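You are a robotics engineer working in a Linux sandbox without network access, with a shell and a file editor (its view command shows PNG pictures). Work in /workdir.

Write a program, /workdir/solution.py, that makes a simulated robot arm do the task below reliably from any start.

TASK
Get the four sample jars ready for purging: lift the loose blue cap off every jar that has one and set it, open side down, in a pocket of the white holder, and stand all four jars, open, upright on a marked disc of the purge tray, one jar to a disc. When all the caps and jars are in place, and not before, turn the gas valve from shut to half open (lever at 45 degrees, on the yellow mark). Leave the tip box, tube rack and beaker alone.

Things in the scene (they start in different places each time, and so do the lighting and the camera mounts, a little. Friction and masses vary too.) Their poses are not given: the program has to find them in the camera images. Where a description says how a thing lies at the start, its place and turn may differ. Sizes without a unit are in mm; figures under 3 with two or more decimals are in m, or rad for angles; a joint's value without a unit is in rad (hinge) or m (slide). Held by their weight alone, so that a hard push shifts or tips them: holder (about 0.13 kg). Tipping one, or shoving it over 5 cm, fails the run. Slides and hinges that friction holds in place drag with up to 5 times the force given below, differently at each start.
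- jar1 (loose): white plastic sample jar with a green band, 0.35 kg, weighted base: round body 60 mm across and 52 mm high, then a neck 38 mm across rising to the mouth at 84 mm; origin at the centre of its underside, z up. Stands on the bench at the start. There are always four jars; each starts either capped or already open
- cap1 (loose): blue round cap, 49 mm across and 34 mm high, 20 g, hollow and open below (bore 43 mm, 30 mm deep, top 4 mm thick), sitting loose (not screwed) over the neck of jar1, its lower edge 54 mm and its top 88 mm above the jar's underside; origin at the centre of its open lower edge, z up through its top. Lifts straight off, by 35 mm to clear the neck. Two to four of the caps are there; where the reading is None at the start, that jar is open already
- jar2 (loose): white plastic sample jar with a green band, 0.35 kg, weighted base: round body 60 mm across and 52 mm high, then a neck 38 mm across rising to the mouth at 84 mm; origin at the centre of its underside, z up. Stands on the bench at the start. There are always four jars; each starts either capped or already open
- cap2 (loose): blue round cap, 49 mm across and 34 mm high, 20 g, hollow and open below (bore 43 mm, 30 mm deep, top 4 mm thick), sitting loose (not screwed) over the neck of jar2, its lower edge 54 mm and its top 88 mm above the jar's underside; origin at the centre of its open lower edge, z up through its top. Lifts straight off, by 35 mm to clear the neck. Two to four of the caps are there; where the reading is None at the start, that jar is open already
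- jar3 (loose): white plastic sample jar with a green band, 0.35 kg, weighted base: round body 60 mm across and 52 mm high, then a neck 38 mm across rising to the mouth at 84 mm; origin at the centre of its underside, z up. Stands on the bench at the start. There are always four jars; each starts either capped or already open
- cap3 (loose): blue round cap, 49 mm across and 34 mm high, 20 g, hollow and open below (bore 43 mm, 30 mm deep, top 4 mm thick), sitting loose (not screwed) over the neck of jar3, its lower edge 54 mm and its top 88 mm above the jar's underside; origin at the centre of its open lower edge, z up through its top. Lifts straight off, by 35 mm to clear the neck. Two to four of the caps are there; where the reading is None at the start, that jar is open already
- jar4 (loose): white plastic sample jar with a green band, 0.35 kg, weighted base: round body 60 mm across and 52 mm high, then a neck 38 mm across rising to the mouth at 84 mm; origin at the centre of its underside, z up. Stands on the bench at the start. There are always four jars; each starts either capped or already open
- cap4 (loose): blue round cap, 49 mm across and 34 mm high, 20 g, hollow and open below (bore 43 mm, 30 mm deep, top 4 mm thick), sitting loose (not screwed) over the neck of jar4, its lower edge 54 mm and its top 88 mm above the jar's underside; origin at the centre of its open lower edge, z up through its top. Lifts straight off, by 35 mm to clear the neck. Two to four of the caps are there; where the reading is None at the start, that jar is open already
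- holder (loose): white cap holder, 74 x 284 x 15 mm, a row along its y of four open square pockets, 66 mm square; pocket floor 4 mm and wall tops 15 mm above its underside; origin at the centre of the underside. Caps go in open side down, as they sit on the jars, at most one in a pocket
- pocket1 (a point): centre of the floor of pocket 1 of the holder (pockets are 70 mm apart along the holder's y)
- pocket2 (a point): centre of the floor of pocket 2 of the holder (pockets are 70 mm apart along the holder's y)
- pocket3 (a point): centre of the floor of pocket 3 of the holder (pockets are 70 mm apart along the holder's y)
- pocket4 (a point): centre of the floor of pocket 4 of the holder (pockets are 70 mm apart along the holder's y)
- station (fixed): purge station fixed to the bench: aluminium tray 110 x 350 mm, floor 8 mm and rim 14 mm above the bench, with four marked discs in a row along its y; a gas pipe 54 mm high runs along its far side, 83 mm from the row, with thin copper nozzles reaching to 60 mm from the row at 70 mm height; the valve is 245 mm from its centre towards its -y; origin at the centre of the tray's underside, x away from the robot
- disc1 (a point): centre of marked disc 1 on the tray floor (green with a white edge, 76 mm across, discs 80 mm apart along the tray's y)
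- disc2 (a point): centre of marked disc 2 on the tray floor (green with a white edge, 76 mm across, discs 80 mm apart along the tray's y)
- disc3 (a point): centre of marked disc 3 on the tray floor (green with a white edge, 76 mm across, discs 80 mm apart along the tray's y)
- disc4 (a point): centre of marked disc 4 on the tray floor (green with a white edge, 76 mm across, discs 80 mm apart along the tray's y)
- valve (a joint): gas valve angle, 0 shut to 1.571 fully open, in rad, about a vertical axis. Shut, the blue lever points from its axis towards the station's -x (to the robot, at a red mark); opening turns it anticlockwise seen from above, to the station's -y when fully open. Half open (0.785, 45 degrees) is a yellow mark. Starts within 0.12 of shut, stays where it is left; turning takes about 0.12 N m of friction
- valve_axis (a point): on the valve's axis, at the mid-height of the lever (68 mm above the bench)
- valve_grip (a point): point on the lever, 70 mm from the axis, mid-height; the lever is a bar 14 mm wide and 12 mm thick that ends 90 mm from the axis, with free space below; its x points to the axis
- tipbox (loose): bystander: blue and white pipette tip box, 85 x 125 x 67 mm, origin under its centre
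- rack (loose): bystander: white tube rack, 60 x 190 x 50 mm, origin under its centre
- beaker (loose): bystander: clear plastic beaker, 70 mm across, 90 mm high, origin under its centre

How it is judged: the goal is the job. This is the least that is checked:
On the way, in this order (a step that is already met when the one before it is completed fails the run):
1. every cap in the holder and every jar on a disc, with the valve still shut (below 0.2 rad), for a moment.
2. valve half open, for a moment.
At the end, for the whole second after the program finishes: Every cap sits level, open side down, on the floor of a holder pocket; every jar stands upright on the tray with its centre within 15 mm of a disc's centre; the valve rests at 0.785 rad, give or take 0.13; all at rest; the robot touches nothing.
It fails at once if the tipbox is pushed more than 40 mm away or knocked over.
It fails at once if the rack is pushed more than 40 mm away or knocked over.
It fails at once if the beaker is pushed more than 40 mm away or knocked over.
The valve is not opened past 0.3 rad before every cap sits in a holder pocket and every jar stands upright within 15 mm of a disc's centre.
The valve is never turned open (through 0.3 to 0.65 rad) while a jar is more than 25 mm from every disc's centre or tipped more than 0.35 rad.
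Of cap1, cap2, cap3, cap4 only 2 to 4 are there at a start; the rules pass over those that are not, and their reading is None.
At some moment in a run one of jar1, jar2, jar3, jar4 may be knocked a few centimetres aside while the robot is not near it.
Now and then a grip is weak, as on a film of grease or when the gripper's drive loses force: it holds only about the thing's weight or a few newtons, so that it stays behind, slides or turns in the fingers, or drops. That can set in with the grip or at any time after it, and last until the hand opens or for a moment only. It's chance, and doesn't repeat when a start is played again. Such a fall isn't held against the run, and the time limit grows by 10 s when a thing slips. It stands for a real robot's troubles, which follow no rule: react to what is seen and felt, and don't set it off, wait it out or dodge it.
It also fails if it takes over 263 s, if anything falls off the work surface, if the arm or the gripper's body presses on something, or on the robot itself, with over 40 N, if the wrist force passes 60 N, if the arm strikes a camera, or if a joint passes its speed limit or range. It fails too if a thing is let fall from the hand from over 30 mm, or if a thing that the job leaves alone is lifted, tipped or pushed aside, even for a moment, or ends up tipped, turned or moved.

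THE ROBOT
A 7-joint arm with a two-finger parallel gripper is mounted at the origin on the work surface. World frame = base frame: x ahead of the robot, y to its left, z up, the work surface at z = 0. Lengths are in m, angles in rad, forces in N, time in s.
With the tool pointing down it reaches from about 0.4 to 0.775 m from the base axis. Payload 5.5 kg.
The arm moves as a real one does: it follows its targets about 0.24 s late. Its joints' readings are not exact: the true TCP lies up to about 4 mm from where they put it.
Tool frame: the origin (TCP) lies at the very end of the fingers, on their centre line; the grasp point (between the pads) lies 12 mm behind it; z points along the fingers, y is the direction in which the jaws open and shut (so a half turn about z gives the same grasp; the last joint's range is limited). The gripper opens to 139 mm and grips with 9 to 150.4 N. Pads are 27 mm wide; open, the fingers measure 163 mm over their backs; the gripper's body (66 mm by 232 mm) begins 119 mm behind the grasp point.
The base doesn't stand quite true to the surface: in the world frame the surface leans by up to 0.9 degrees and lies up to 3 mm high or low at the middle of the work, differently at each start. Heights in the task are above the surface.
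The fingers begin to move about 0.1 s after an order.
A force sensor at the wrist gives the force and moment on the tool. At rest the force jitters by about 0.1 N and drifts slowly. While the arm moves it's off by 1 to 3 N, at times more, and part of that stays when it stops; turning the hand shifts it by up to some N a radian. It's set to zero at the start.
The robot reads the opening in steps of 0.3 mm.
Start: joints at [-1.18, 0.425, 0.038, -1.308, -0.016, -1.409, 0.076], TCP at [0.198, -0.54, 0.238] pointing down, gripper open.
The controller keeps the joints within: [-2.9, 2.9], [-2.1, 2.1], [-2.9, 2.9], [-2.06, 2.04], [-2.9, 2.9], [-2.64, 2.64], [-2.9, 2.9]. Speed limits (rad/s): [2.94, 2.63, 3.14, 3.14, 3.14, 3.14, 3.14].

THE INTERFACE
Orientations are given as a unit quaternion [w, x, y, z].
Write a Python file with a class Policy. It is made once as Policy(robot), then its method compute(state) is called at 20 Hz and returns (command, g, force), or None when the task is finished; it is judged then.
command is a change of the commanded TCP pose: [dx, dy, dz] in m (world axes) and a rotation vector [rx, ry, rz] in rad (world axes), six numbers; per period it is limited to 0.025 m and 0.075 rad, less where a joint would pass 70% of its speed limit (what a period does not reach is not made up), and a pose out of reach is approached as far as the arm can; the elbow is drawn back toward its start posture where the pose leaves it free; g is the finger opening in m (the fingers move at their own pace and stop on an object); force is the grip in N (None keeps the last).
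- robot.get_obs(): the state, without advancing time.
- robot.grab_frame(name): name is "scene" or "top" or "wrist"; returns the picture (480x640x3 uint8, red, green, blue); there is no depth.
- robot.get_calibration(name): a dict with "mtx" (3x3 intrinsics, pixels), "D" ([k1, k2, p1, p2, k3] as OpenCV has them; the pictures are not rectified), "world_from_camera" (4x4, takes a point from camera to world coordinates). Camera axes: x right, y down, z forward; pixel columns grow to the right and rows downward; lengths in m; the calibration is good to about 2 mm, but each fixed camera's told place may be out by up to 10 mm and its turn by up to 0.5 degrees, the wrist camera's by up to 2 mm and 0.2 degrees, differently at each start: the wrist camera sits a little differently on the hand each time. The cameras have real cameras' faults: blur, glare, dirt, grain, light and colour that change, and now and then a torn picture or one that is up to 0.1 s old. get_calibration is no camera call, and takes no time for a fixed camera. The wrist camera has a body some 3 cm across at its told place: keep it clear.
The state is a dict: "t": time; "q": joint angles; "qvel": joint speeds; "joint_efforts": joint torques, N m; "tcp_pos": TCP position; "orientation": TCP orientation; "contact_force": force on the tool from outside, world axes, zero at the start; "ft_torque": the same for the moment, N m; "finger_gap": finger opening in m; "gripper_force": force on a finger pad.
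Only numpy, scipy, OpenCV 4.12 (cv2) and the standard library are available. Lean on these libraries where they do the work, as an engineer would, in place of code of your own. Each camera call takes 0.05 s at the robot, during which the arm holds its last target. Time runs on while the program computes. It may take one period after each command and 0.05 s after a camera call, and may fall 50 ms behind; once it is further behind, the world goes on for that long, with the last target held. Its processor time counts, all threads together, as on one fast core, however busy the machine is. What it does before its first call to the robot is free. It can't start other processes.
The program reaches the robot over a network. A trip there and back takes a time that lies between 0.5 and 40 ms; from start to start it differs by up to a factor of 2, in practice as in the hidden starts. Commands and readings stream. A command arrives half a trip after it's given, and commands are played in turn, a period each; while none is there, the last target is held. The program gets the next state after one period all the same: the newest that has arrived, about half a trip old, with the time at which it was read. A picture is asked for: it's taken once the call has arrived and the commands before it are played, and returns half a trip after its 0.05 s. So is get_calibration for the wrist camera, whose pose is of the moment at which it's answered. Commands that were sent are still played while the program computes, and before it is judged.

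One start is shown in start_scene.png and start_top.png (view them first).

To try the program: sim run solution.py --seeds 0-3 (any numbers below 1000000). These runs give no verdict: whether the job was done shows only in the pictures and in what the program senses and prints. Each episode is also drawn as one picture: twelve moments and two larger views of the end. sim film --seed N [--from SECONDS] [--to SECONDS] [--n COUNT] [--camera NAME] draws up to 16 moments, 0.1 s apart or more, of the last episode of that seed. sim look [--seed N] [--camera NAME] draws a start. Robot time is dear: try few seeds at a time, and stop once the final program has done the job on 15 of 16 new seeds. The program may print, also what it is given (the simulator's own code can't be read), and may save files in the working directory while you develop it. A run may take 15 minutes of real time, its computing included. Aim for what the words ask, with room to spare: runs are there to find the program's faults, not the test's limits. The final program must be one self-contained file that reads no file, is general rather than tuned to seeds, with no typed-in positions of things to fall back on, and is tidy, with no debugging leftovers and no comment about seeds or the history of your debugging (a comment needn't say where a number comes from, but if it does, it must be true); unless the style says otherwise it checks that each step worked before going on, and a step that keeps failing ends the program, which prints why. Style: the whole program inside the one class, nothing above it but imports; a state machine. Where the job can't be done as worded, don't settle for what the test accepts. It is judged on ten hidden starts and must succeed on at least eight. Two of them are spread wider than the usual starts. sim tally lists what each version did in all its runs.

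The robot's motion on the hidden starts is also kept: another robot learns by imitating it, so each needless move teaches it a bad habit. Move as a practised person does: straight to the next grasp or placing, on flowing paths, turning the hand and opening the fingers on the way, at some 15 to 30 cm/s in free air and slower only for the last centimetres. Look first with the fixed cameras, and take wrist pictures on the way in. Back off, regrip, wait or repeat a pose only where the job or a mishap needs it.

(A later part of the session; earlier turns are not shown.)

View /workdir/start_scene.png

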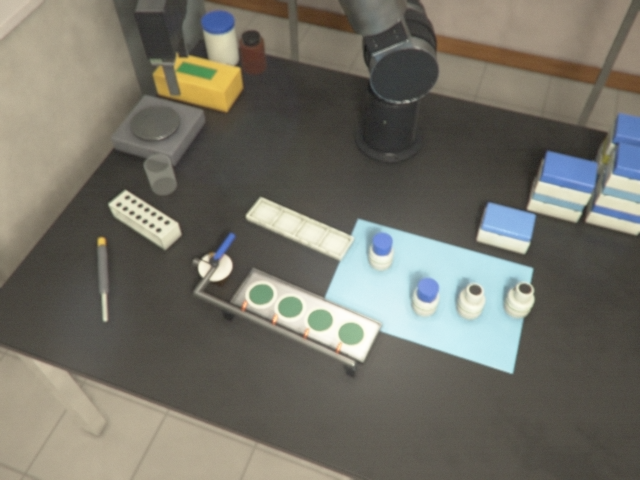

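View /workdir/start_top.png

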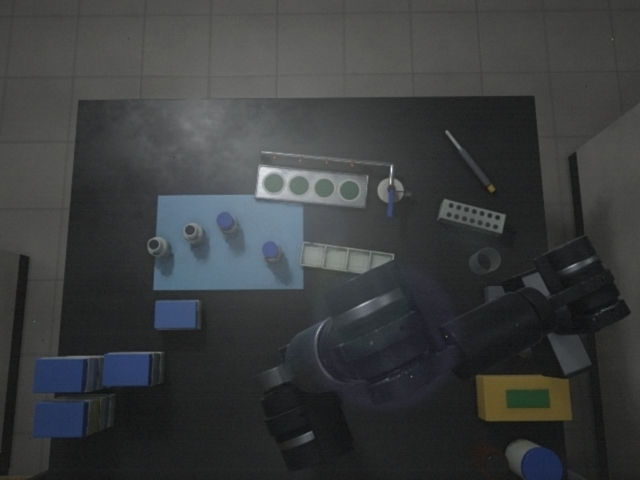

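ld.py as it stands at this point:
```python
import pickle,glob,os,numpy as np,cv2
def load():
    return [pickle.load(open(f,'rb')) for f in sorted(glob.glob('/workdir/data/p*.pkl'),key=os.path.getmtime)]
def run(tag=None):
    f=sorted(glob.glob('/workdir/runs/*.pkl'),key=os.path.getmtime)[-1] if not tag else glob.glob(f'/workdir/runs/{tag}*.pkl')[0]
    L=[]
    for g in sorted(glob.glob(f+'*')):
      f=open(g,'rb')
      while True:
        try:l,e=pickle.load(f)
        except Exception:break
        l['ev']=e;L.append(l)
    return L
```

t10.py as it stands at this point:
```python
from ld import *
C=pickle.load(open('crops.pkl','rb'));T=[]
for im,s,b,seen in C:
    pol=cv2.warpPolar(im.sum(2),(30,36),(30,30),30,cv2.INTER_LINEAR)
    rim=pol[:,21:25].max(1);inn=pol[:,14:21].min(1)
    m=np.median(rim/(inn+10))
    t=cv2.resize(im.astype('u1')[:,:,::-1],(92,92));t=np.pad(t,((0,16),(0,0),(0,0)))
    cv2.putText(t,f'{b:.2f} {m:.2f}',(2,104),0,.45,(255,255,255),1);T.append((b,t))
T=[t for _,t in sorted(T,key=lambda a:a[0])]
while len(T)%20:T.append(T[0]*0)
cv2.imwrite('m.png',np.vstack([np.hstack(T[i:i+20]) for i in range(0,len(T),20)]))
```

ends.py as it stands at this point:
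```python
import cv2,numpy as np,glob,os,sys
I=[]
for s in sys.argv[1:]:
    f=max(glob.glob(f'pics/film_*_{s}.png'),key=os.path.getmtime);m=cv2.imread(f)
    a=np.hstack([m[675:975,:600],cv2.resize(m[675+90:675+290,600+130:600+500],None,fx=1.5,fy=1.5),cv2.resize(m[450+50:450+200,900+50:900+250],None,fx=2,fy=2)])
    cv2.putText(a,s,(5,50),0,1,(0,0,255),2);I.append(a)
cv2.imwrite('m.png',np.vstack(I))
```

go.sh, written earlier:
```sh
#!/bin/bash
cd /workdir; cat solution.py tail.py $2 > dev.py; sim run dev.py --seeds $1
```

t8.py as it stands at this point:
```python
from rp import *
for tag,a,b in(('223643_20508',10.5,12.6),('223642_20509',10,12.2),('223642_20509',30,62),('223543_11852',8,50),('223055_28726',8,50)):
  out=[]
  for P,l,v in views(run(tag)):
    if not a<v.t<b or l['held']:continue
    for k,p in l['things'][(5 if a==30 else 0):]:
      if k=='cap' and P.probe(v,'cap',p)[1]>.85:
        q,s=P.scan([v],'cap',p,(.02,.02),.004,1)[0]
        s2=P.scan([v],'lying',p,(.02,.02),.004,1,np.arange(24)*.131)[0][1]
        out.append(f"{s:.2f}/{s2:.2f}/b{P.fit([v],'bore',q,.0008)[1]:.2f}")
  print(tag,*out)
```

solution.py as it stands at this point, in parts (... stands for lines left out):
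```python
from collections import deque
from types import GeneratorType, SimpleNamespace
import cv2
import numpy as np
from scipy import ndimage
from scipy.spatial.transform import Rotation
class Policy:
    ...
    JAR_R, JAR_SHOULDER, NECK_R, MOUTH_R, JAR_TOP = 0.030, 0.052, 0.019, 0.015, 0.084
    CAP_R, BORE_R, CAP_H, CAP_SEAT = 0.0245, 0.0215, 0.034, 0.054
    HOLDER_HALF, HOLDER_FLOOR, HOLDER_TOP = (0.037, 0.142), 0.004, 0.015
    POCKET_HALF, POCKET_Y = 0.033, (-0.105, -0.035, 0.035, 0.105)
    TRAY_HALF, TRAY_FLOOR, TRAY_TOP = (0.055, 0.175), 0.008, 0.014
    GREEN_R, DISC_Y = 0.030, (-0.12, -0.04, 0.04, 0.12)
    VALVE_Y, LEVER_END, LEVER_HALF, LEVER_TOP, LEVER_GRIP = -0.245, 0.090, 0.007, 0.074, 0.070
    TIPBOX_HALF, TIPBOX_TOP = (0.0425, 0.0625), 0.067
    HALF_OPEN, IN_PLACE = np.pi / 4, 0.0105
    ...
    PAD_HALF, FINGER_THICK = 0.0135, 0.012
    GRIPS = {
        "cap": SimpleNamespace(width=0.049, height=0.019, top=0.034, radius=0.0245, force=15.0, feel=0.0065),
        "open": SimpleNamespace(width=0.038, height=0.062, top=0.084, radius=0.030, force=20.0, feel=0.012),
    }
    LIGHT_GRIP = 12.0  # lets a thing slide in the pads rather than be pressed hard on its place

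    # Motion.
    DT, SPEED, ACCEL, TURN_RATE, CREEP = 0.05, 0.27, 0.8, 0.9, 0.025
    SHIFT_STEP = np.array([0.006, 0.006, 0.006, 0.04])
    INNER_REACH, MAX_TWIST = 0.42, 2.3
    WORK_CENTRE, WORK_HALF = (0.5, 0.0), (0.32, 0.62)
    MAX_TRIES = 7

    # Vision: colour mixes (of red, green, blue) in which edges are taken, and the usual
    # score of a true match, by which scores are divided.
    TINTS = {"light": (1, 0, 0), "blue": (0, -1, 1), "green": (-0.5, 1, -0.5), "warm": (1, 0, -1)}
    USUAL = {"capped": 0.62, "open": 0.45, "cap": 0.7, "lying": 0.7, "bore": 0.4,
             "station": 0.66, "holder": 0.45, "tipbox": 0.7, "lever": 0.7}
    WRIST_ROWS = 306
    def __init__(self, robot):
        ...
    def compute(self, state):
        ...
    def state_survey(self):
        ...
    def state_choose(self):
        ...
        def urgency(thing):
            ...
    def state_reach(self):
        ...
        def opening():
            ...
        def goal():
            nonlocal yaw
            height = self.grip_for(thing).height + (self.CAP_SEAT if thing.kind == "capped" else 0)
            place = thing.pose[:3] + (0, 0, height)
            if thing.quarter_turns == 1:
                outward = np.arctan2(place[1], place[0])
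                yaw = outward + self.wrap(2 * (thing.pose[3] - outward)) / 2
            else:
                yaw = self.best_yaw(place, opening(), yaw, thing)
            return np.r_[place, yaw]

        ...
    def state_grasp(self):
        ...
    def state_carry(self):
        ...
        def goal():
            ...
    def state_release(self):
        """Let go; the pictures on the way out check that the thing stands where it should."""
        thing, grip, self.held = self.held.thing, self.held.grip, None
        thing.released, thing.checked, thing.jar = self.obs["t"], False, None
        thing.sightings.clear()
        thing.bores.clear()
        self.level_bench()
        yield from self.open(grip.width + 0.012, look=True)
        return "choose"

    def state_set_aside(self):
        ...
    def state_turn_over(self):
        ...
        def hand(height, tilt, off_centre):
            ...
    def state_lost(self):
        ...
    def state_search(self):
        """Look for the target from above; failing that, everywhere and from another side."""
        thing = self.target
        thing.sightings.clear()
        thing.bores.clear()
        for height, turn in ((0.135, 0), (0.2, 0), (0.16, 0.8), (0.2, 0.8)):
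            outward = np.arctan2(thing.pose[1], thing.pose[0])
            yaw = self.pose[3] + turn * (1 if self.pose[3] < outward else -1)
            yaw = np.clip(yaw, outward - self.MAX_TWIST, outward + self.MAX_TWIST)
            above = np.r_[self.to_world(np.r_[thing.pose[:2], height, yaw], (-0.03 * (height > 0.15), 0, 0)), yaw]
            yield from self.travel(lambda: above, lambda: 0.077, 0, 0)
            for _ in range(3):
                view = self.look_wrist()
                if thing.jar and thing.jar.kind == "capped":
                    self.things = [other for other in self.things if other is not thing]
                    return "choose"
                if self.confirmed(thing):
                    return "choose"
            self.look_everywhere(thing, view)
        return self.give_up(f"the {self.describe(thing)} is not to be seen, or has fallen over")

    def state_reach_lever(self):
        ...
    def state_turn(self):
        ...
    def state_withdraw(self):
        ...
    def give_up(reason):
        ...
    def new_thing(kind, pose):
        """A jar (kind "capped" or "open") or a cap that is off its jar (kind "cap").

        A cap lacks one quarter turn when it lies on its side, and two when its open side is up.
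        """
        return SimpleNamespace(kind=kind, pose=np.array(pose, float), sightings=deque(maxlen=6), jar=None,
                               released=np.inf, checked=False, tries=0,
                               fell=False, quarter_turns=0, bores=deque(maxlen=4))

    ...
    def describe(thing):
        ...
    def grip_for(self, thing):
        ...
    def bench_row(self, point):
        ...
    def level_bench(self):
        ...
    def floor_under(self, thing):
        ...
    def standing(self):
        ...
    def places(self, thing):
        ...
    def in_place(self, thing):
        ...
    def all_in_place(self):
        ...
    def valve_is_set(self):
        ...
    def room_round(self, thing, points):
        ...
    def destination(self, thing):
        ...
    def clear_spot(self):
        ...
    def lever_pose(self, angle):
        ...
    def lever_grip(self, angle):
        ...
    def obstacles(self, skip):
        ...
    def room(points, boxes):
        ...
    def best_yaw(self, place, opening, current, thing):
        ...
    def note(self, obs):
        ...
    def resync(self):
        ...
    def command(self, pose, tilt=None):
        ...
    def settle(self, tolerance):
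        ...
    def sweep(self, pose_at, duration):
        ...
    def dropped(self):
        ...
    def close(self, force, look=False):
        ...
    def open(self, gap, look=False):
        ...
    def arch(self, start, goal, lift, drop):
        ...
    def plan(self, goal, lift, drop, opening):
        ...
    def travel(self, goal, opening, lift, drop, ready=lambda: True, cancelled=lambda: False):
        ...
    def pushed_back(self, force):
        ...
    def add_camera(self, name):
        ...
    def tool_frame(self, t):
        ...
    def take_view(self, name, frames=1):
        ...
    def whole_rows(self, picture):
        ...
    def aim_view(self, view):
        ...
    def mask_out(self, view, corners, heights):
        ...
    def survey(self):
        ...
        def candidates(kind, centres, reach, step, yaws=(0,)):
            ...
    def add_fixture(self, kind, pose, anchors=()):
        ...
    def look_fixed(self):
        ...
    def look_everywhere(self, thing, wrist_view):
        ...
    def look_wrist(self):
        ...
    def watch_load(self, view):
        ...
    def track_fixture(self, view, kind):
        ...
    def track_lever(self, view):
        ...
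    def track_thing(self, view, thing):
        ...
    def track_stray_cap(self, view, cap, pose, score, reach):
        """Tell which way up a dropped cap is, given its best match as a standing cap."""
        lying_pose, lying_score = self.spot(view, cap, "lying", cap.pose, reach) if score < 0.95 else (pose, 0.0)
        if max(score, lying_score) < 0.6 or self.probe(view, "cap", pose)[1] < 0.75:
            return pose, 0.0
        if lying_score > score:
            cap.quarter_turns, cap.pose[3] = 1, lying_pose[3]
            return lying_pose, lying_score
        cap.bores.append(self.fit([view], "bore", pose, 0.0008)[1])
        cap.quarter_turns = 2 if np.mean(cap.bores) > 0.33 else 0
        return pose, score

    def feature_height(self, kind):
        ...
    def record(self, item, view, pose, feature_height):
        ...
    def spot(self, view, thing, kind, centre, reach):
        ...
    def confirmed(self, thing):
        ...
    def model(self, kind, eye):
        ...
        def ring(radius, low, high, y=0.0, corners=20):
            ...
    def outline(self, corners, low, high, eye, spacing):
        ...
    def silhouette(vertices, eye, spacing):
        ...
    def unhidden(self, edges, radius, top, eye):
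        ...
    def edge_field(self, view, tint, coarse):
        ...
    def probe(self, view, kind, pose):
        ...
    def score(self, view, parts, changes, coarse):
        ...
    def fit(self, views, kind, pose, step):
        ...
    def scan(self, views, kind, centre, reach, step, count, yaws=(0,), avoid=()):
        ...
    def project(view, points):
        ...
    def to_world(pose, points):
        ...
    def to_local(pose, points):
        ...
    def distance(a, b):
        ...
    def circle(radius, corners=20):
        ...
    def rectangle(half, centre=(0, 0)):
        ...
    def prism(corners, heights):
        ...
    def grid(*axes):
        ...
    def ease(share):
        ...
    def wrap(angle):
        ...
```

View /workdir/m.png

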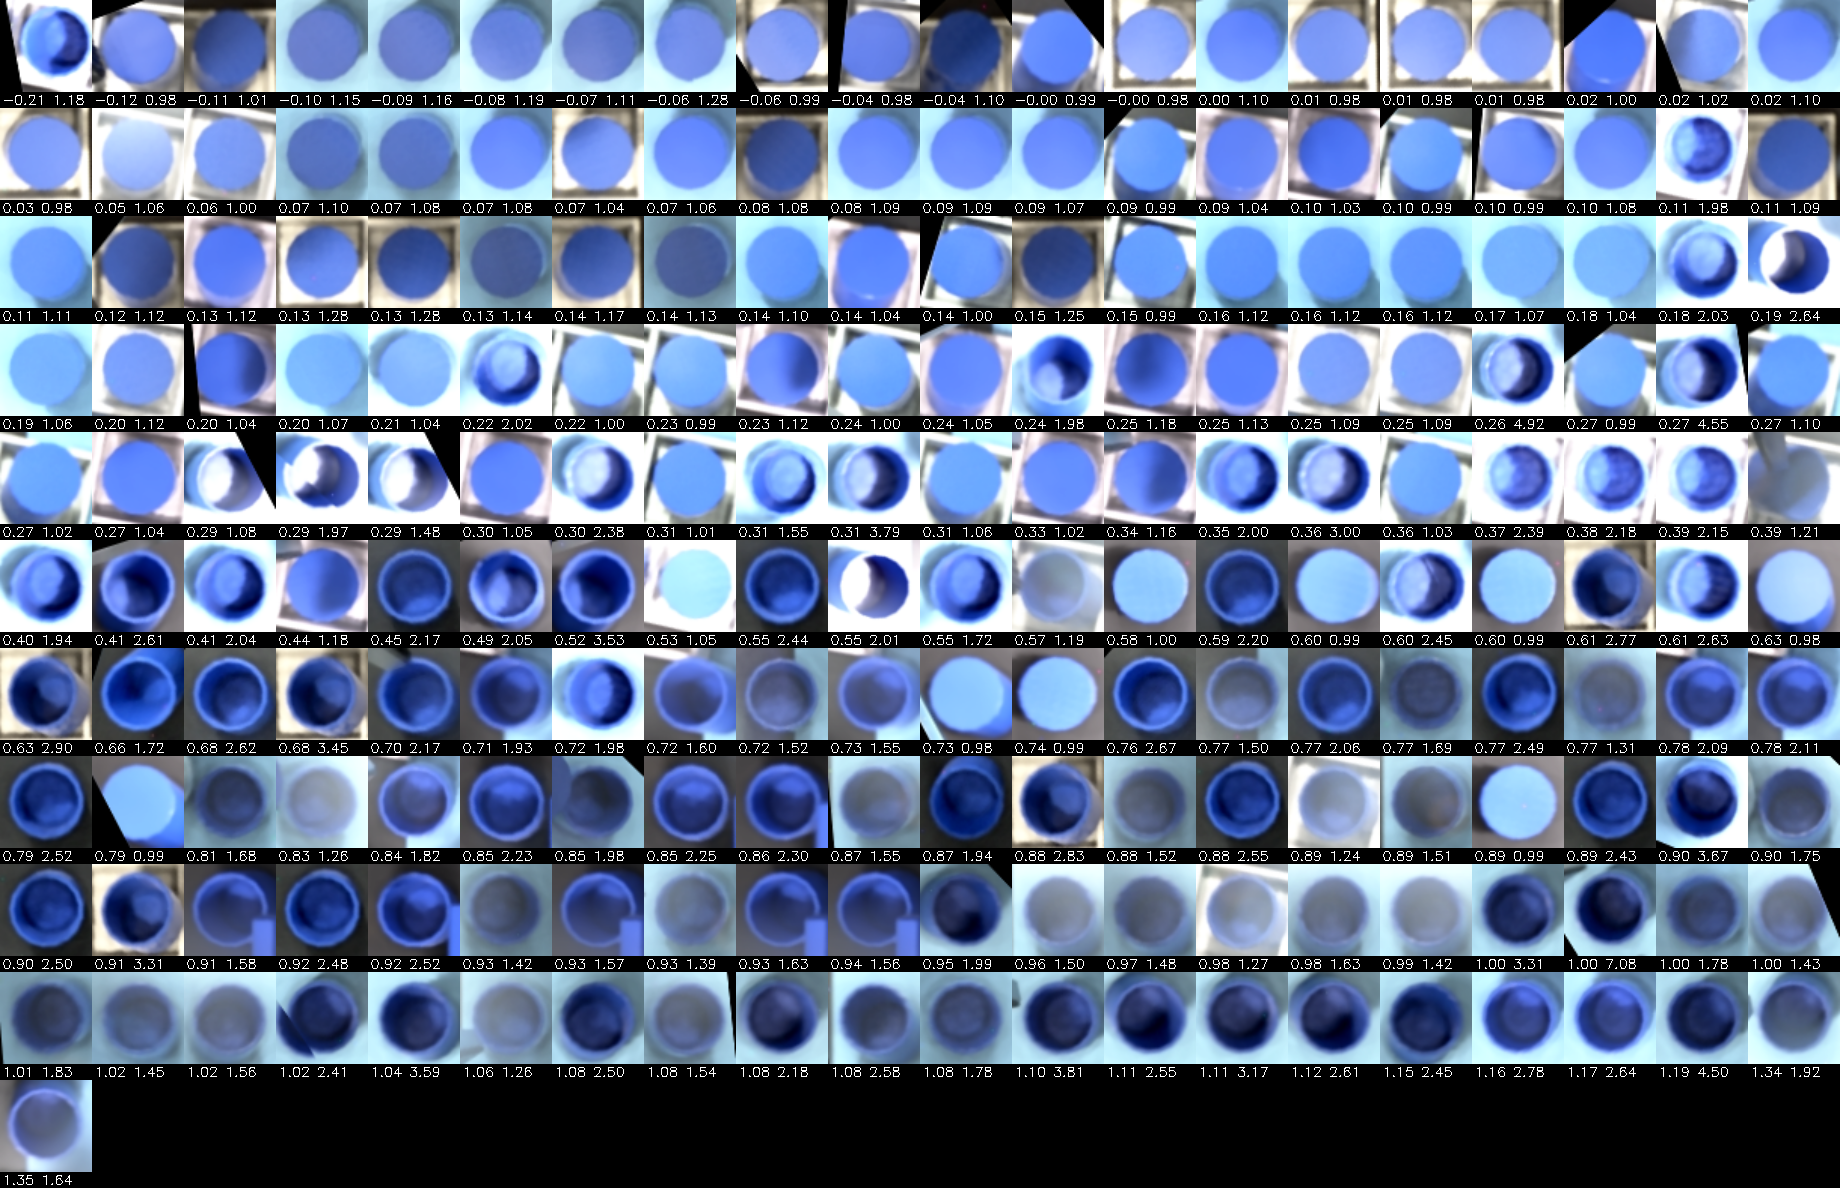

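```bash
cd /workdir; cat > t10.py <<'E'
from ld import *
C=pickle.load(open('crops.pkl','rb'));T=[]
x,y=np.mgrid[-30:31,-30:31];k=np.hypot(x,y)<20.5;x,y=x[k]/20,y[k]/20
A=np.c_[x*0+1,x,y,x*x,x*y,y*y]
for im,s,b,seen in C:
    g=cv2.GaussianBlur(im.sum(2),None,.7)[k]
    r=g-A@np.linalg.lstsq(A,g,rcond=None)[0]
    m=np.mean(np.abs(r))/g.mean()*100
    t=cv2.resize(im.astype('u1')[:,:,::-1],(60,60));t=np.pad(t,((0,14),(0,0),(0,0)))
    cv2.putText(t,f'{m:.1f}',(2,71),0,.42,(255,255,255),1);T.append((m,t))
T=[t for _,t in sorted(T,key=lambda a:a[0])][40:160]
cv2.imwrite('m.png',np.vstack([np.hstack(T[i:i+20]) for i in range(0,len(T),20)]))
E
python3 t10.py
```

View /workdir/m.png

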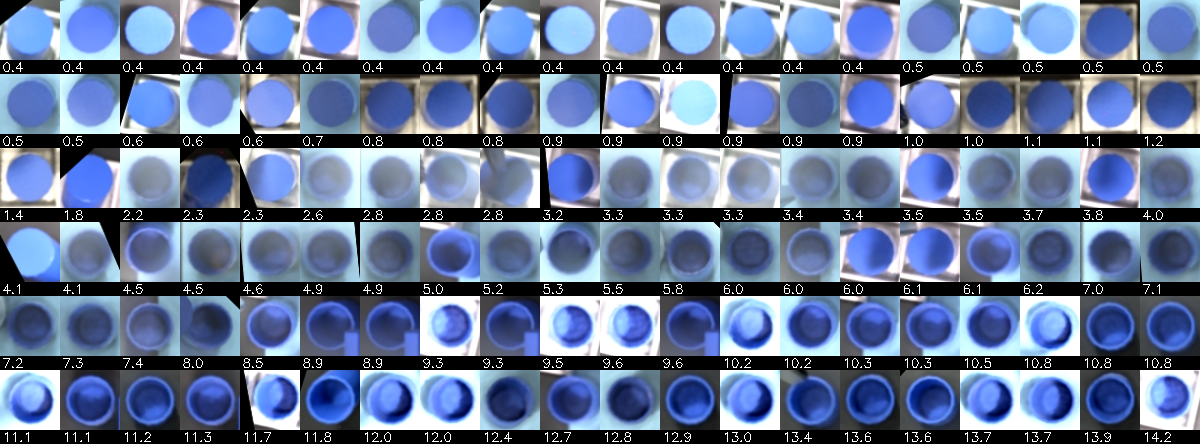

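```bash
cd /workdir; python3 - <<'E'
s=open('solution.py').read()
def rep(a,b):
    global s
    assert s.count(a)==1,a
    s=s.replace(a,b)
rep("""        cap.bores.append(self.fit([view], "bore", pose, 0.0008)[1])
        cap.quarter_turns = 2 if np.mean(cap.bores) > 0.33 else 0
        return pose, score
""",'''        roughness = self.roughness(view, pose)
        cap.hollow.append(roughness > 0.075 or roughness > 0.02 and self.fit([view], "bore", pose, 0.0008)[1] > 0.55)
        cap.quarter_turns = 2 if np.mean(cap.hollow) > 0.5 else 0
        return pose, score

    def roughness(self, view, pose):
        """How far the brightness of a standing cap's upper face departs from a smooth shading."""
        points = self.grid(*[np.linspace(-0.02, 0.02, 31)] * 2, (self.CAP_H,))
        points = points[np.hypot(*points[:, :2].T) < self.BORE_R - 0.001]
        pixels = np.float32(self.project(view, points + pose[:3]))[None]
        visible = cv2.remap(view.free, pixels, None, cv2.INTER_NEAREST)[0] > 0
        grey = cv2.remap(view.picture, pixels, None, cv2.INTER_LINEAR)[0, visible].sum(axis=1)
        x, y = points[visible, :2].T / self.BORE_R
        shadings = np.column_stack([np.ones_like(x), x, y, x * x, x * y, y * y])
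        return np.abs(grey - shadings @ np.linalg.lstsq(shadings, grey)[0]).mean() / (grey.mean() + 1)
''')
s=s.replace("thing.bores","thing.hollow").replace("bores=deque(maxlen=4)","hollow=deque(maxlen=5)").replace("MAX_TRIES = 7","MAX_TRIES = 10")
open('solution.py','w').write(s)
E
python3 - <<'E'
from ld import *
L=[l for l in run('223543_11852') if l['st']['t']<20]
t=np.array([l['st']['t'] for l in L]);p=np.array([l['st']['tcp_pos'] for l in L]);v=np.linalg.norm(np.diff(p,axis=0),axis=1)/np.diff(t)
im=np.full((400,1600,3),255,'u1')
for y in(.1,.2,.3):cv2.line(im,(0,int(390-y*1200)),(1600,int(390-y*1200)),(200,200,200))
cv2.polylines(im,[np.int32(np.c_[t[1:]*80,390-v*1200])],0,(0,0,255));cv2.polylines(im,[np.int32(np.c_[t*80,390-p[:,2]*1200])],0,(255,0,0));cv2.imwrite('m2.png',im)
E
rm runs/2236* runs/2239*; ./go.sh 24-27 inj.py | grep -v 'drawn\|peaks\|printed'; python3 ends.py 24 25 26 27
```

View /workdir/m2.png

View /workdir/m.png

```text
seed 24: ran (101.6 s, 5.92 s of it while the program computed)
    224540_19051
    inject 6.1583 [ 0.489 -0.096  0.127]
    the cap at [ 0.48 -0.2 ] slipped out of the fingers
    inject 19.1917 [0.517 0.005 0.133]
    the cap at [ 0.5 -0.1] slipped out of the fingers
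    turning over the cap at [0.5  0.26]
    done: caps and jars in place, valve at 0.75 rad
    reach@0.0 carry@4.9 search@6.6 reach@10.2 carry@12.5 reach@15.3 carry@18.0 search@19.6 reach@20.5 carry@22.1 reach@25.1 carry@28.6 reach@31.2 carry@34.4 reach@38.6 carry@42.5 reach@46.0 carry@49.0 reach@53.2 carry@57.0 reach@59.9 set_aside@63.2 turn_over@66.3 search@79.8 reach@79.8 carry@81.3 search@84.3 reach_lever@95.5 turn@97.2 withdraw@99.5 end@100.2
seed 25: ran (131.72 s, 2.66 s of it while the program computed)
    224540_19052
    inject 6.325 [ 0.476 -0.076  0.116]
    the cap at [ 0.43 -0.16] slipped out of the fingers
    inject 27.6333 [0.409 0.173 0.13 ]
    the cap at [0.42 0.07] slipped out of the fingers
    stopped: the cap at [0.47 0.3 ] could not be put in its place
    reach@0.0 carry@5.0 search@6.7 reach@7.7 set_aside@11.7 reach@17.7 carry@20.5 reach@22.9 carry@26.4 search@28.0 reach@31.2 carry@32.9 reach@35.3 carry@38.6 reach@42.1 carry@45.2 reach@48.2 carry@51.1 reach@54.7 carry@58.0 reach@61.2 search@67.6 reach@68.5 search@75.1 reach@76.0 search@82.8 reach@83.7 search@90.7 reach@91.5 search@98.4 reach@99.3 search@106.8 reach@107.6 search@114.4 reach@115.3 search@122.0 reach@122.9 search@129.5 end@130.4
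seed 26: ran (129.76 s, 3.32 s of it while the program computed)
    224540_19053
    the cap at [0.52 0.05] slipped out of the fingers
    inject 8.2833 [ 0.489 -0.102  0.118]
    the cap at [ 0.47 -0.21] slipped out of the fingers
    inject 22.4333 [0.462 0.022 0.127]
    the cap at [ 0.46 -0.08] slipped out of the fingers
    the jar at [0.46 0.16] slipped out of the fingers
    turning over the cap at [0.47 0.18]
    turning over the cap at [0.47 0.18]
    done: caps and jars in place, valve at 0.77 rad
    reach@0.0 carry@5.0 search@5.4 reach@5.9 carry@7.0 search@8.7 reach@12.5 carry@14.9 reach@17.2 carry@21.2 search@22.8 reach@26.1 carry@27.9 reach@30.4 carry@33.6 search@34.0 reach@35.0 set_aside@38.4 reach@41.2 carry@43.5 reach@46.3 carry@49.2 reach@53.0 carry@57.0 reach@60.2 carry@63.3 reach@67.0 carry@70.7 reach@74.0 set_aside@76.5 turn_over@78.7 search@93.8 reach@94.1 carry@95.6 reach@98.1 set_aside@100.3 turn_over@103.2 search@117.2 reach@117.2 carry@118.7 search@121.1 reach_lever@122.3 turn@125.4 withdraw@127.6 end@128.3
seed 27: ran (83.1 s, 2.72 s of it while the program computed)
    224541_19055
    inject 6.4917 [0.455 0.005 0.122]
    the cap at [ 0.46 -0.1 ] slipped out of the fingers
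    inject 34.7333 [0.584 0.224 0.136]
    the cap at [0.55 0.12] slipped out of the fingers
    turning over the cap at [0.47 0.16]
    done: caps and jars in place, valve at 0.80 rad
    reach@0.0 carry@5.2 search@6.9 reach@10.5 set_aside@14.6 reach@20.5 carry@22.5 reach@25.5 carry@28.0 reach@30.5 carry@33.5 search@35.1 reach@36.1 carry@37.6 reach@40.3 carry@43.8 reach@46.2 carry@49.3 reach@52.7 carry@56.0 reach@59.3 set_aside@61.5 turn_over@63.5 search@70.6 reach@70.7 carry@72.2 search@74.3 reach_lever@75.7 turn@78.8 withdraw@81.0 end@81.7
4 run
```

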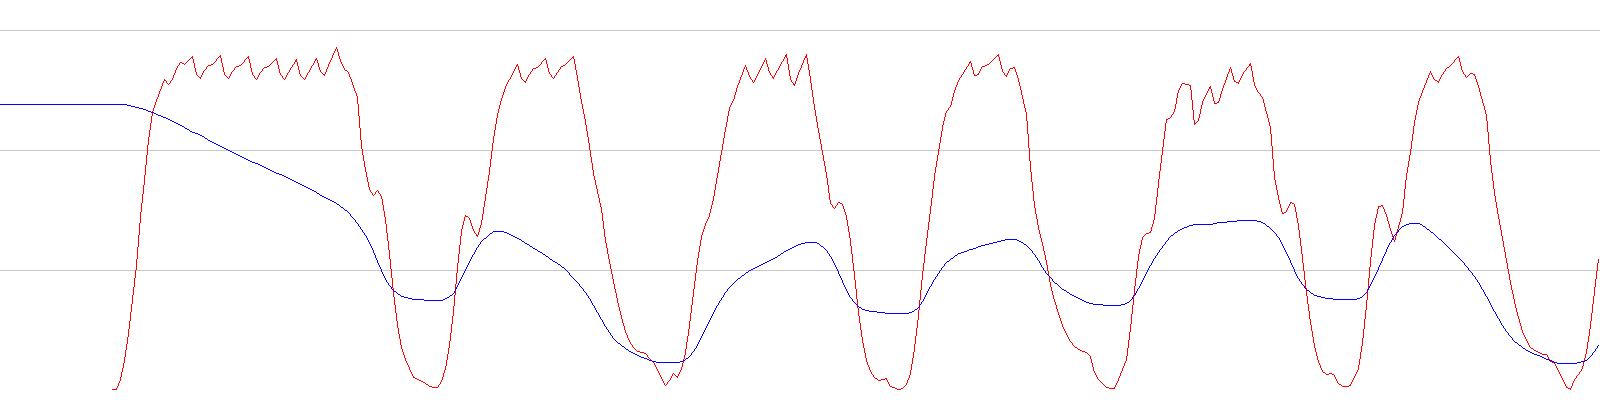

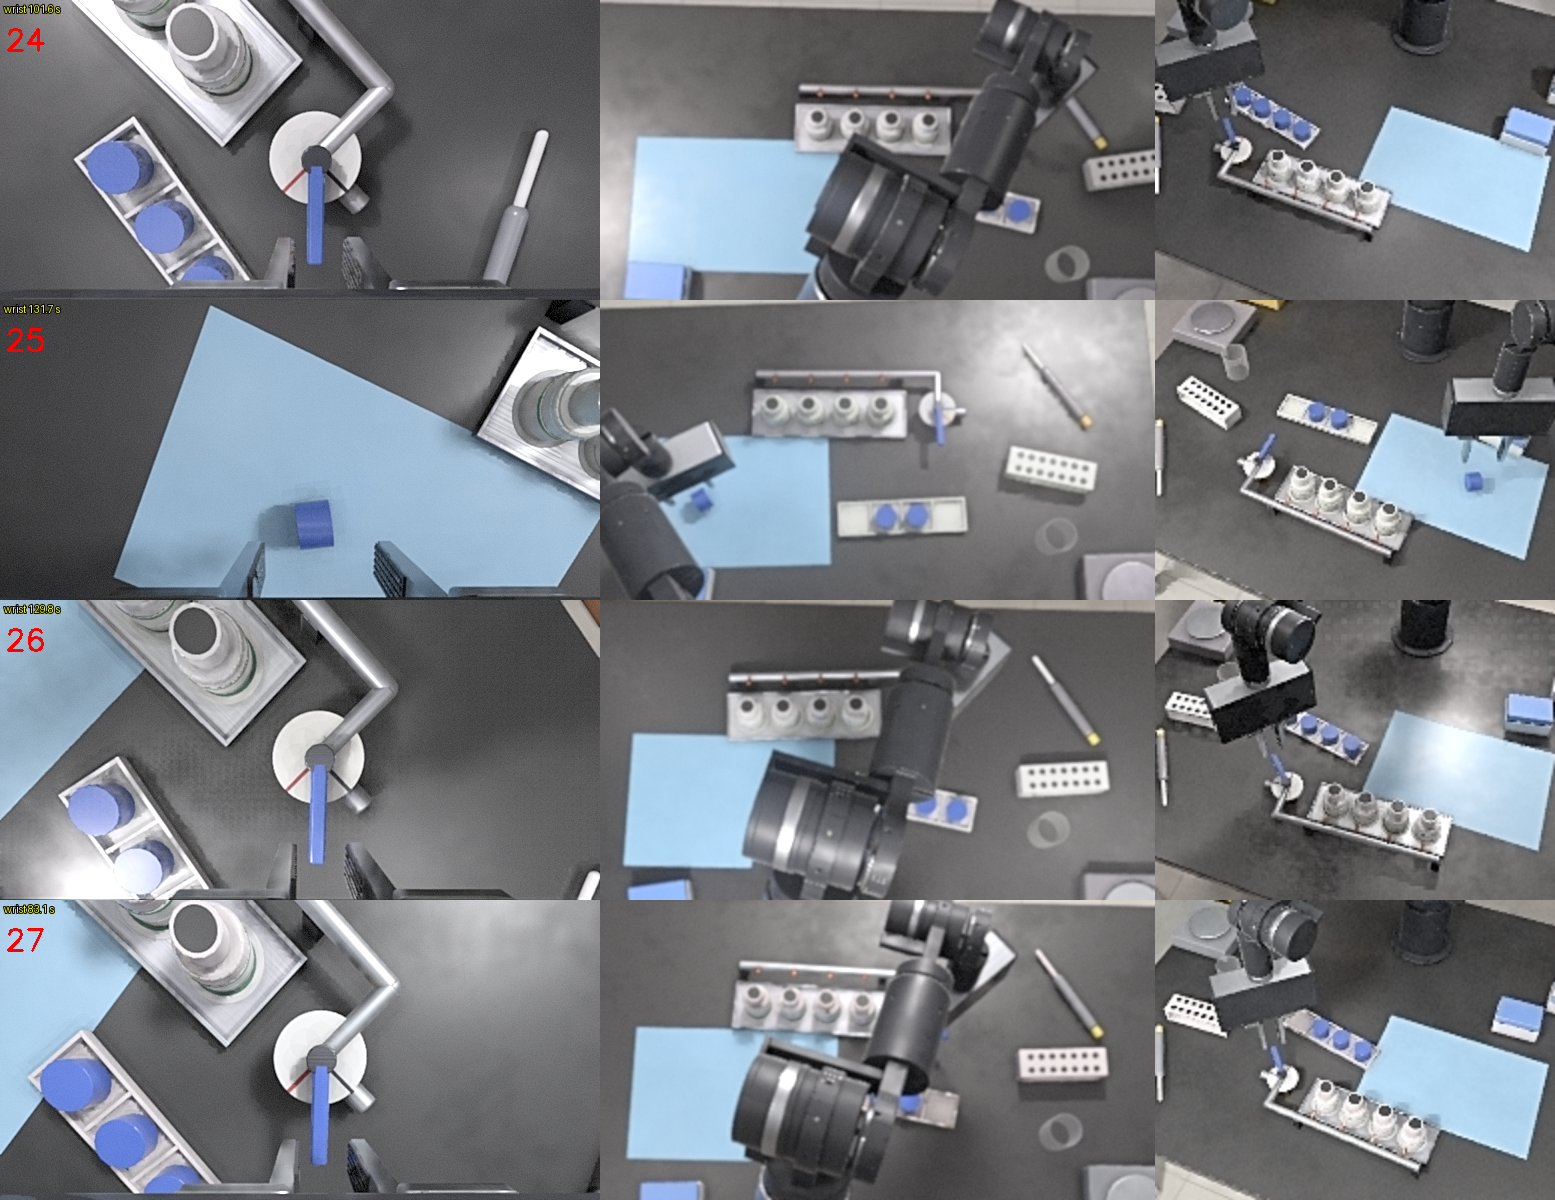

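```bash
cd /workdir; python3 - <<'E'
s=open('solution.py').read()
a="""                outward = np.arctan2(place[1], place[0])
                yaw = outward + self.wrap(2 * (thing.pose[3] - outward)) / 2
"""
assert a in s
s=s.replace(a,"""                yaw += self.wrap(2 * (thing.pose[3] - yaw)) / 2
                twist = yaw - np.arctan2(place[1], place[0])
                yaw -= np.pi * np.sign(twist) * (abs(twist) > self.MAX_TWIST)
""")
open('solution.py','w').write(s)
E
cat > p3.py <<'E'
def _run(s):
    s.resync()
    for goal in [(.5,0,.2,1.0),(.74,0,.15,1.4),(.775,0,.15,1.4),(.775,0,.2,1.4),(.81,0,.15,1.4),(.6,0,.15,1.4),(.36,-.05,.14,1.4),(.33,-.05,.14,1.4),(.33,-.05,.04,1.4),(.36,-.05,.04,1.4)]:
        a=s.pose.copy();g=np.array(goal);T=max(.6,np.linalg.norm((g-a)[:3])/.2,abs(g[3]-a[3]))
        yield from s.sweep(lambda u:np.r_[a+u*(g-a),0],T)
        for _ in range(4): yield s.command(s.pose)
        print(goal,((s.tcp-g[:3])*1e3).round(1),s.obs['q'].round(2))
    return 'end'
Policy.state_survey=_run
E
cat solution.py p3.py > dev.py; sim run dev.py --seeds 10 | grep -v drawn
```

```text
seed 10: ran (16.95 s)
  peaks (forces smoothed over 0.04 s; joint_speed as a share of its limit): {'wrist_N': 2.37, 'joint_speed': 0.48}
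  printed:
    (0.5, 0, 0.2, 1.0) [-0.1 -0.5  0.1] [-0.16  0.24  0.29 -1.68 -0.07 -1.24 -0.85]
    (0.74, 0, 0.15, 1.4) [-0.2 -0.2  1.1] [-0.11  0.8   0.37 -0.9  -0.26 -1.48 -1.22]
    (0.775, 0, 0.15, 1.4) [-0.1 -0.2  1. ] [-0.07  0.91  0.37 -0.66 -0.29 -1.6  -1.25]
    (0.775, 0, 0.2, 1.4) [-0.   0.3 -0.2] [-0.05  0.94  0.39 -0.48 -0.32 -1.76 -1.27]
    (0.81, 0, 0.15, 1.4) [-0.3 -0.4  0.9] [-0.05  1.08  0.62 -0.29 -0.56 -1.82 -1.28]
    (0.6, 0, 0.15, 1.4) [-0.5 -0.1 -1. ] [-0.06  0.5   0.18 -1.43 -0.09 -1.22 -1.26]
    (0.36, -0.05, 0.14, 1.4) [ 0.2 -0.1 -0.2] [ 0.07  0.1  -0.11 -2.02  0.01 -1.02 -1.45]
    (0.33, -0.05, 0.14, 1.4) [ 0.2 -0.3  0.1] [ 0.26  0.09 -0.31 -2.05  0.03 -1.01 -1.46]
    (0.33, -0.05, 0.04, 1.4) [1.2 0.3 1. ] [ 0.57  0.5  -0.78 -2.05  0.5  -0.78 -1.91]
    (0.36, -0.05, 0.04, 1.4) [-0.3  0.1  0.1] [ 0.54  0.54 -0.75 -1.98  0.51 -0.81 -1.91]
1 run
```

```bash
cd /workdir && wc solution.py && sed -n 1,380p solution.py
```

```bash
cd /workdir && sed -n 381,720p solution.py
```

```bash
cd /workdir && sed -n '721,$p' solution.py; cat go.sh inj.py ends.py
```

```text
 1116  6867 60923 solution.py
from collections import deque
from types import GeneratorType, SimpleNamespace

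import cv2
import numpy as np
from scipy import ndimage
from scipy.spatial.transform import Rotation


class Policy:
    """Uncaps four jars, stands them on the purge tray and half opens the gas valve.

    A state machine: each state_* method does one step and returns the name of the next state;
    the states that move yield one command per period. Things are found by matching their
    outlines to image edges, first with the fixed cameras, then with the wrist camera on the way.
    A pose is (x, y, z, yaw) in the world frame.
    """

    # Sizes of the things, m.
    JAR_R, JAR_SHOULDER, NECK_R, MOUTH_R, JAR_TOP = 0.030, 0.052, 0.019, 0.015, 0.084
    CAP_R, BORE_R, CAP_H, CAP_SEAT = 0.0245, 0.0215, 0.034, 0.054
    HOLDER_HALF, HOLDER_FLOOR, HOLDER_TOP = (0.037, 0.142), 0.004, 0.015
    POCKET_HALF, POCKET_Y = 0.033, (-0.105, -0.035, 0.035, 0.105)
    TRAY_HALF, TRAY_FLOOR, TRAY_TOP = (0.055, 0.175), 0.008, 0.014
    GREEN_R, DISC_Y = 0.030, (-0.12, -0.04, 0.04, 0.12)
    VALVE_Y, LEVER_END, LEVER_HALF, LEVER_TOP, LEVER_GRIP = -0.245, 0.090, 0.007, 0.074, 0.070
    TIPBOX_HALF, TIPBOX_TOP = (0.0425, 0.0625), 0.067
    HALF_OPEN, IN_PLACE = np.pi / 4, 0.0105

    # The hand, and how it holds a thing: height of the fingertips above the thing's origin.
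    PAD_HALF, FINGER_THICK = 0.0135, 0.012
    GRIPS = {
        "cap": SimpleNamespace(width=0.049, height=0.019, top=0.034, radius=0.0245, force=15.0, feel=0.0065),
        "open": SimpleNamespace(width=0.038, height=0.062, top=0.084, radius=0.030, force=20.0, feel=0.012),
    }

    LIGHT_GRIP = 12.0  # lets a thing slide in the pads rather than be pressed hard on its place

    # Motion.
    DT, SPEED, ACCEL, TURN_RATE, CREEP = 0.05, 0.27, 0.8, 0.9, 0.025
    SHIFT_STEP = np.array([0.006, 0.006, 0.006, 0.04])
    INNER_REACH, MAX_TWIST = 0.42, 2.3
    WORK_CENTRE, WORK_HALF = (0.5, 0.0), (0.32, 0.62)
    MAX_TRIES = 10

    # Vision: colour mixes (of red, green, blue) in which edges are taken, and the usual
    # score of a true match, by which scores are divided.
    TINTS = {"light": (1, 0, 0), "blue": (0, -1, 1), "green": (-0.5, 1, -0.5), "warm": (1, 0, -1)}
    USUAL = {"capped": 0.62, "open": 0.45, "cap": 0.7, "lying": 0.7, "bore": 0.4,
             "station": 0.66, "holder": 0.45, "tipbox": 0.7, "lever": 0.7}
    WRIST_ROWS = 306

    def __init__(self, robot):
        self.robot = robot
        self.cameras = {}
        self.obs = None
        self.history = deque(maxlen=40)
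        self.fixtures = {}
        self.things, self.jar_starts = [], []
        self.bench, self.bench_clues = np.zeros(3), []
        self.target = self.held = None
        self.pose = self.turn = self.tcp = self.touch_height = None
        self.valve_angle = 0.0
        self.valve_tries = 0
        self.tilt, self.gap, self.force = 0.0, 0.07, 20.0
        self.state, self.activity = "survey", None

    def compute(self, state):
        self.note(state)
        while self.state != "end":
            if self.activity is None:
                outcome = getattr(self, "state_" + self.state)()
                if not isinstance(outcome, GeneratorType):
                    self.state = outcome
                    continue
                self.activity = outcome
            try:
                return next(self.activity)
            except StopIteration as finished:
                self.state, self.activity = finished.value, None
        return None

    # ------------------------------------------------------------------ states

    def state_survey(self):
        """Find everything with the fixed cameras."""
        self.resync()
        for name in ("scene", "top", "wrist"):
            self.add_camera(name)
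        for _ in range(self.MAX_TRIES):
            missing = self.survey()
            if not missing:
                return "choose"
        return self.give_up(f"the fixed cameras do not show {missing}")

    def state_choose(self):
        """Pick the next job: a stray cap, else the jar nearest the tray, else the valve.

        A cap that has tumbled on to the bench waits until the jars have left room to turn it over.
        """
        todo = [thing for thing in self.things if not self.in_place(thing)]
        unchecked = [thing for thing in self.things if not thing.checked and self.obs["t"] > thing.released + 2]
        if not todo and not unchecked:
            return "withdraw" if self.valve_is_set() else "reach_lever"
        tray = self.fixtures["station"].pose

        def urgency(thing):
            can_wait = thing.quarter_turns > 0 and self.floor_under(thing) == 0
            return can_wait, thing.kind != "cap", self.distance(thing.pose, tray)

        self.target = min(todo or unchecked, key=urgency)
        self.target.tries += 1
        if self.target.tries > self.MAX_TRIES:
            return self.give_up(f"the {self.describe(self.target)} could not be put in its place")
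        return "reach" if todo else "search"

    def state_reach(self):
        """Bring the open fingers round the cap or the neck, with the wrist camera looking ahead."""
        thing, yaw = self.target, self.pose[3]
        if self.distance(thing.pose, self.pose) > 0.15:
            aside = self.wrap(np.arctan2(*(thing.pose - self.pose)[1::-1]) - yaw)
            yaw += aside - np.clip(aside, -0.8, 0.8)

        def opening():
            return self.grip_for(thing).width + 0.028

        def goal():
            nonlocal yaw
            height = self.grip_for(thing).height + (self.CAP_SEAT if thing.kind == "capped" else 0)
            place = thing.pose[:3] + (0, 0, height)
            if thing.quarter_turns == 1:
                yaw += self.wrap(2 * (thing.pose[3] - yaw)) / 2
                twist = yaw - np.arctan2(place[1], place[0])
                yaw -= np.pi * np.sign(twist) * (abs(twist) > self.MAX_TWIST)
            else:
                yaw = self.best_yaw(place, opening(), yaw, thing)
            return np.r_[place, yaw]

        outcome = yield from self.travel(goal, opening, 0.03, 0.038, lambda: self.confirmed(thing),
                                         lambda: self.in_place(thing))
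        if outcome == "touch":
            print(f"bumped into something at the {self.describe(thing)}")
        return {"there": "grasp", "cancelled": "choose"}.get(outcome, "search")

    def state_grasp(self):
        """Close the fingers and check by their gap what is between them."""
        thing = self.target
        grip = self.grip_for(thing)
        yield from self.close(grip.force)
        if abs(self.obs["finger_gap"] - grip.width) > 0.005:
            print(f"missed the {self.describe(thing)}")
            yield from self.open(self.obs["finger_gap"] + 0.02)
            return "search"
        if thing.kind == "capped":
            jar, thing = thing, self.new_thing("cap", thing.pose + (0, 0, self.CAP_SEAT, 0))
            jar.kind, thing.jar = "open", jar
            self.things.append(thing)
        self.held = SimpleNamespace(thing=thing, grip=grip, rest=None, sag=0.0, retried=False,
                                    height=self.tcp[2] - thing.pose[2] + self.bench_row(thing.pose) @ self.bench)
        if thing.kind == "open":
            self.look_wrist()
        return "set_aside" if thing.quarter_turns else "carry"

    def state_carry(self):
        """Carry the thing to its pocket or disc and lower it until it is felt to stand there."""
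        held, yaw = self.held, self.pose[3]
        thing, grip = held.thing, held.grip
        fixture = self.fixtures["holder" if thing.kind == "cap" else "station"]
        index, offset = self.destination(thing)

        def goal():
            nonlocal yaw
            place = self.places(thing)[index] + offset + (0, 0, grip.height)
            yaw = self.best_yaw(place, grip.width + 0.012, yaw, thing)
            return np.r_[place, yaw]

        lift = 0.042 if thing.jar and not held.retried else 0.015
        outcome = yield from self.travel(goal, lambda: 0.0, lift, 0.028, lambda: fixture.confirmed, self.dropped)
        if outcome == "cancelled":
            return "lost"
        place = self.places(thing)[index] + offset
        if outcome == "touch" and held.sag < 0.003:
            row = self.bench_row(place) - self.bench_row(thing.pose)
            rise = self.touch_height - held.height - (place[2] - fixture.pose[2])
            if thing.kind == "cap" and rise > row @ self.bench + 0.006 and not held.retried:
                print("the cap may be standing on a wall of the holder: looking again")
                held.retried, fixture.confirmed, fixture.views, fixture.anchors = True, False, [], []
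                return "carry"
            self.bench_clues.append((*row, rise, 0.001, 0.0025))
        thing.pose = np.r_[place, 0]
        return "release"

    def state_release(self):
        """Let go; the pictures on the way out check that the thing stands where it should."""
        thing, grip, self.held = self.held.thing, self.held.grip, None
        thing.released, thing.checked, thing.jar = self.obs["t"], False, None
        thing.sightings.clear()
        thing.hollow.clear()
        self.level_bench()
        yield from self.open(grip.width + 0.012, look=True)
        return "choose"

    def state_set_aside(self):
        """Set a tumbled cap down where the hand has room to tilt."""
        thing, grip = self.held.thing, self.held.grip
        spot = self.clear_spot()
        outcome = yield from self.travel(lambda: spot + (0, 0, grip.height, 0), lambda: 0.0, 0.025, 0.028,
                                         cancelled=self.dropped)
        if outcome == "cancelled":
            return "lost"
        thing.pose, thing.jar, thing.released, self.held = spot, None, np.inf, None
        thing.sightings.clear()
        yield from self.open(grip.width + 0.014)
        if any(other.kind != "cap" and not self.in_place(other) for other in self.things):
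            return "choose"
        return "turn_over"

    def state_turn_over(self):
        """Roll the cap by quarter turns: grip it with the hand tilted one way, set it down tilted the other."""
        thing, grip = self.target, self.GRIPS["cap"]
        print(f"turning over the {self.describe(thing)}")
        spot, slant, lifted = thing.pose.copy(), np.pi / 4, 0.040
        standing, lying = self.CAP_H / 2, self.CAP_R

        def hand(height, tilt, off_centre):
            """TCP pose for the cap's centre at a height; the pads hold it towards the end that is up when it stands."""
            local = Rotation.from_euler("y", tilt).apply((off_centre, 0, -0.004))
            return np.r_[self.to_world(spot, local + (0, 0, height)), spot[3], tilt]

        here = np.r_[self.pose, 0]
        for left in range(thing.quarter_turns, 0, -1):
            before, after, off_centre = (standing, lying, 0.004) if left == 2 else (lying, standing, -0.004)
            entry = hand(before, -slant, off_centre)
            yield from self.sweep(lambda share: here + share * (entry - here), 0.6 + 1.4 * abs(entry[4] - here[4]))
            yield from self.close(grip.force)
            if abs(self.obs["finger_gap"] - grip.width) < 0.005:
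                yield from self.sweep(lambda share: hand(np.interp(share, (0, 0.15, 0.85, 1), (before, lifted, lifted, after + 0.002)),
                                                         slant * (2 * share - 1), off_centre), 3.0)
                entry = hand(after + 0.002, slant, off_centre)
            here = entry
            yield from self.open(grip.width + 0.014)
        above = np.r_[spot[:2], 0.135, spot[3], 0]
        yield from self.sweep(lambda share: here + share * (above - here), 1.5)
        self.resync()
        return "search"

    def state_lost(self):
        """The thing has left the fingers somewhere near here."""
        self.target, self.held = self.held.thing, None
        self.target.pose[:2], self.target.released, self.target.fell = self.tcp[:2], np.inf, True
        self.level_bench()
        print(f"the {self.describe(self.target)} slipped out of the fingers")
        return "search"

    def state_search(self):
        """Look for the target from above; failing that, everywhere and from another side."""
        thing = self.target
        thing.sightings.clear()
        thing.hollow.clear()
        for height, turn in ((0.135, 0), (0.2, 0), (0.16, 0.8), (0.2, 0.8)):
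            outward = np.arctan2(thing.pose[1], thing.pose[0])
            yaw = self.pose[3] + turn * (1 if self.pose[3] < outward else -1)
            yaw = np.clip(yaw, outward - self.MAX_TWIST, outward + self.MAX_TWIST)
            above = np.r_[self.to_world(np.r_[thing.pose[:2], height, yaw], (-0.03 * (height > 0.15), 0, 0)), yaw]
            yield from self.travel(lambda: above, lambda: 0.077, 0, 0)
            for _ in range(3):
                view = self.look_wrist()
                if thing.jar and thing.jar.kind == "capped":
                    self.things = [other for other in self.things if other is not thing]
                    return "choose"
                if self.confirmed(thing):
                    return "choose"
            self.look_everywhere(thing, view)
        return self.give_up(f"the {self.describe(thing)} is not to be seen, or has fallen over")

    def state_reach_lever(self):
        """Bring the fingers round the lever, checking the caps and jars on the way."""
        self.valve_tries += 1
        if self.valve_tries > self.MAX_TRIES:
            return self.give_up("the valve could not be set to half open")
        self.target = self.fixtures["lever"]
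        self.target.sightings.clear()
        outcome = yield from self.travel(lambda: self.lever_grip(self.valve_angle), lambda: 0.04, 0.03, 0.03,
                                         lambda: len(self.target.sightings) > 1 or self.valve_tries > 2,
                                         lambda: not all(self.in_place(thing) for thing in self.things))
        return "turn" if outcome == "there" else "choose"

    def state_turn(self):
        """Grip the lever, check once more that all is in place, and swing it to the yellow mark."""
        yield from self.close(20.0, look=True)
        if abs(self.obs["finger_gap"] - 2 * self.LEVER_HALF) > 0.005:
            print("missed the lever")
        elif self.all_in_place():
            start, swing = self.valve_angle, self.HALF_OPEN - self.valve_angle
            slack = self.pose - self.lever_grip(start)
            yield from self.sweep(lambda share: np.r_[self.lever_grip(start + share * swing) + slack * (1 - share), 0],
                                  0.4 + abs(swing))
            self.valve_angle = self.HALF_OPEN
        yield from self.open(0.034)
        return "choose"

    def state_withdraw(self):
        """Rise clear, and check the lever and everything else a last time."""
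        self.target = self.fixtures["lever"]
        self.target.sightings.clear()
        above = np.r_[self.pose[:2], max(self.pose[2], 0.125), self.pose[3]]
        yield from self.travel(lambda: above, lambda: self.gap, 0, 0)
        self.look_wrist()
        self.look_fixed()
        if not (self.valve_is_set() and self.all_in_place()):
            return "choose"
        print(f"done: caps and jars in place, valve at {self.valve_angle:.2f} rad")
        return "end"

    @staticmethod
    def give_up(reason):
        print("stopped:", reason)
        return "end"

    # ------------------------------------------------------------------ what is where

    @staticmethod
    def new_thing(kind, pose):
        """A jar (kind "capped" or "open") or a cap that is off its jar (kind "cap").

        A cap lacks one quarter turn when it lies on its side, and two when its open side is up.
        """
        return SimpleNamespace(kind=kind, pose=np.array(pose, float), sightings=deque(maxlen=6), jar=None,
                               released=np.inf, checked=False, tries=0,
                               fell=False, quarter_turns=0, hollow=deque(maxlen=5))

    @staticmethod
    def describe(thing):
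        return f"{'cap' if thing.kind == 'cap' else 'jar'} at {np.round(thing.pose[:2], 2)}"

    def grip_for(self, thing):
        return self.GRIPS["open" if thing.kind == "open" else "cap"]

    def bench_row(self, point):
        """Times self.bench (height, slope along x, slope along y), the bench's height at a point."""
        return np.r_[1, point[:2] - self.WORK_CENTRE]

    def level_bench(self):
        """Fit the bench's plane to the clues from parallax and touch, and stand everything on it."""
        clues, prior = np.reshape(self.bench_clues, (-1, 6)), np.diag([0.003, 0.008, 0.008]) ** 2
        rows, (values, errors, outlying) = clues[:, :3], clues[:, 3:].T
        for leniency in (4, 2, 1, 1):
            weighted = rows.T / errors ** 2 / (1 + ((rows @ self.bench - values) / (leniency * outlying)) ** 2)
            self.bench = np.linalg.solve(weighted @ rows + np.linalg.inv(prior), weighted @ values)
        for fixture in self.fixtures.values():
            fixture.pose[2] = self.bench_row(fixture.pose) @ self.bench
        for thing in self.standing():
            thing.pose[2] = self.bench_row(thing.pose) @ self.bench + self.floor_under(thing)

    def floor_under(self, thing):
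        """Height above the bench of what the thing stands on; across an edge it is partly raised."""
        radius = self.CAP_R if thing.kind == "cap" else self.JAR_R
        on_tray, on_holder = (np.max(np.abs(self.to_local(self.fixtures[name].pose, thing.pose[:3])[:2]) - half)
                              for name, half in (("station", self.TRAY_HALF), ("holder", self.HOLDER_HALF)))
        if on_tray < -radius:
            return self.TRAY_FLOOR
        if thing.kind == "cap" and self.distance(self.places(thing), thing.pose).min() < self.IN_PLACE:
            return self.HOLDER_FLOOR
        return 0.7 * self.HOLDER_TOP if min(on_tray, on_holder) < radius - 0.012 else 0.0

    def standing(self):
        return [thing for thing in self.things if not self.held or thing is not self.held.thing]

    def places(self, thing):
        """Centres of the pockets (for a cap) or of the discs (for a jar)."""
        name, ys, floor = (("holder", self.POCKET_Y, self.HOLDER_FLOOR) if thing.kind == "cap"
                           else ("station", self.DISC_Y, self.TRAY_FLOOR))
        return self.to_world(self.fixtures[name].pose, [(0, y, floor) for y in ys])

    def in_place(self, thing):
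        """Set down by the hand, the right way up, and still at a pocket's or a disc's centre."""
        return (thing.released < np.inf and thing.quarter_turns == 0
                and self.distance(self.places(thing), thing.pose).min() < self.IN_PLACE)

    def all_in_place(self):
```

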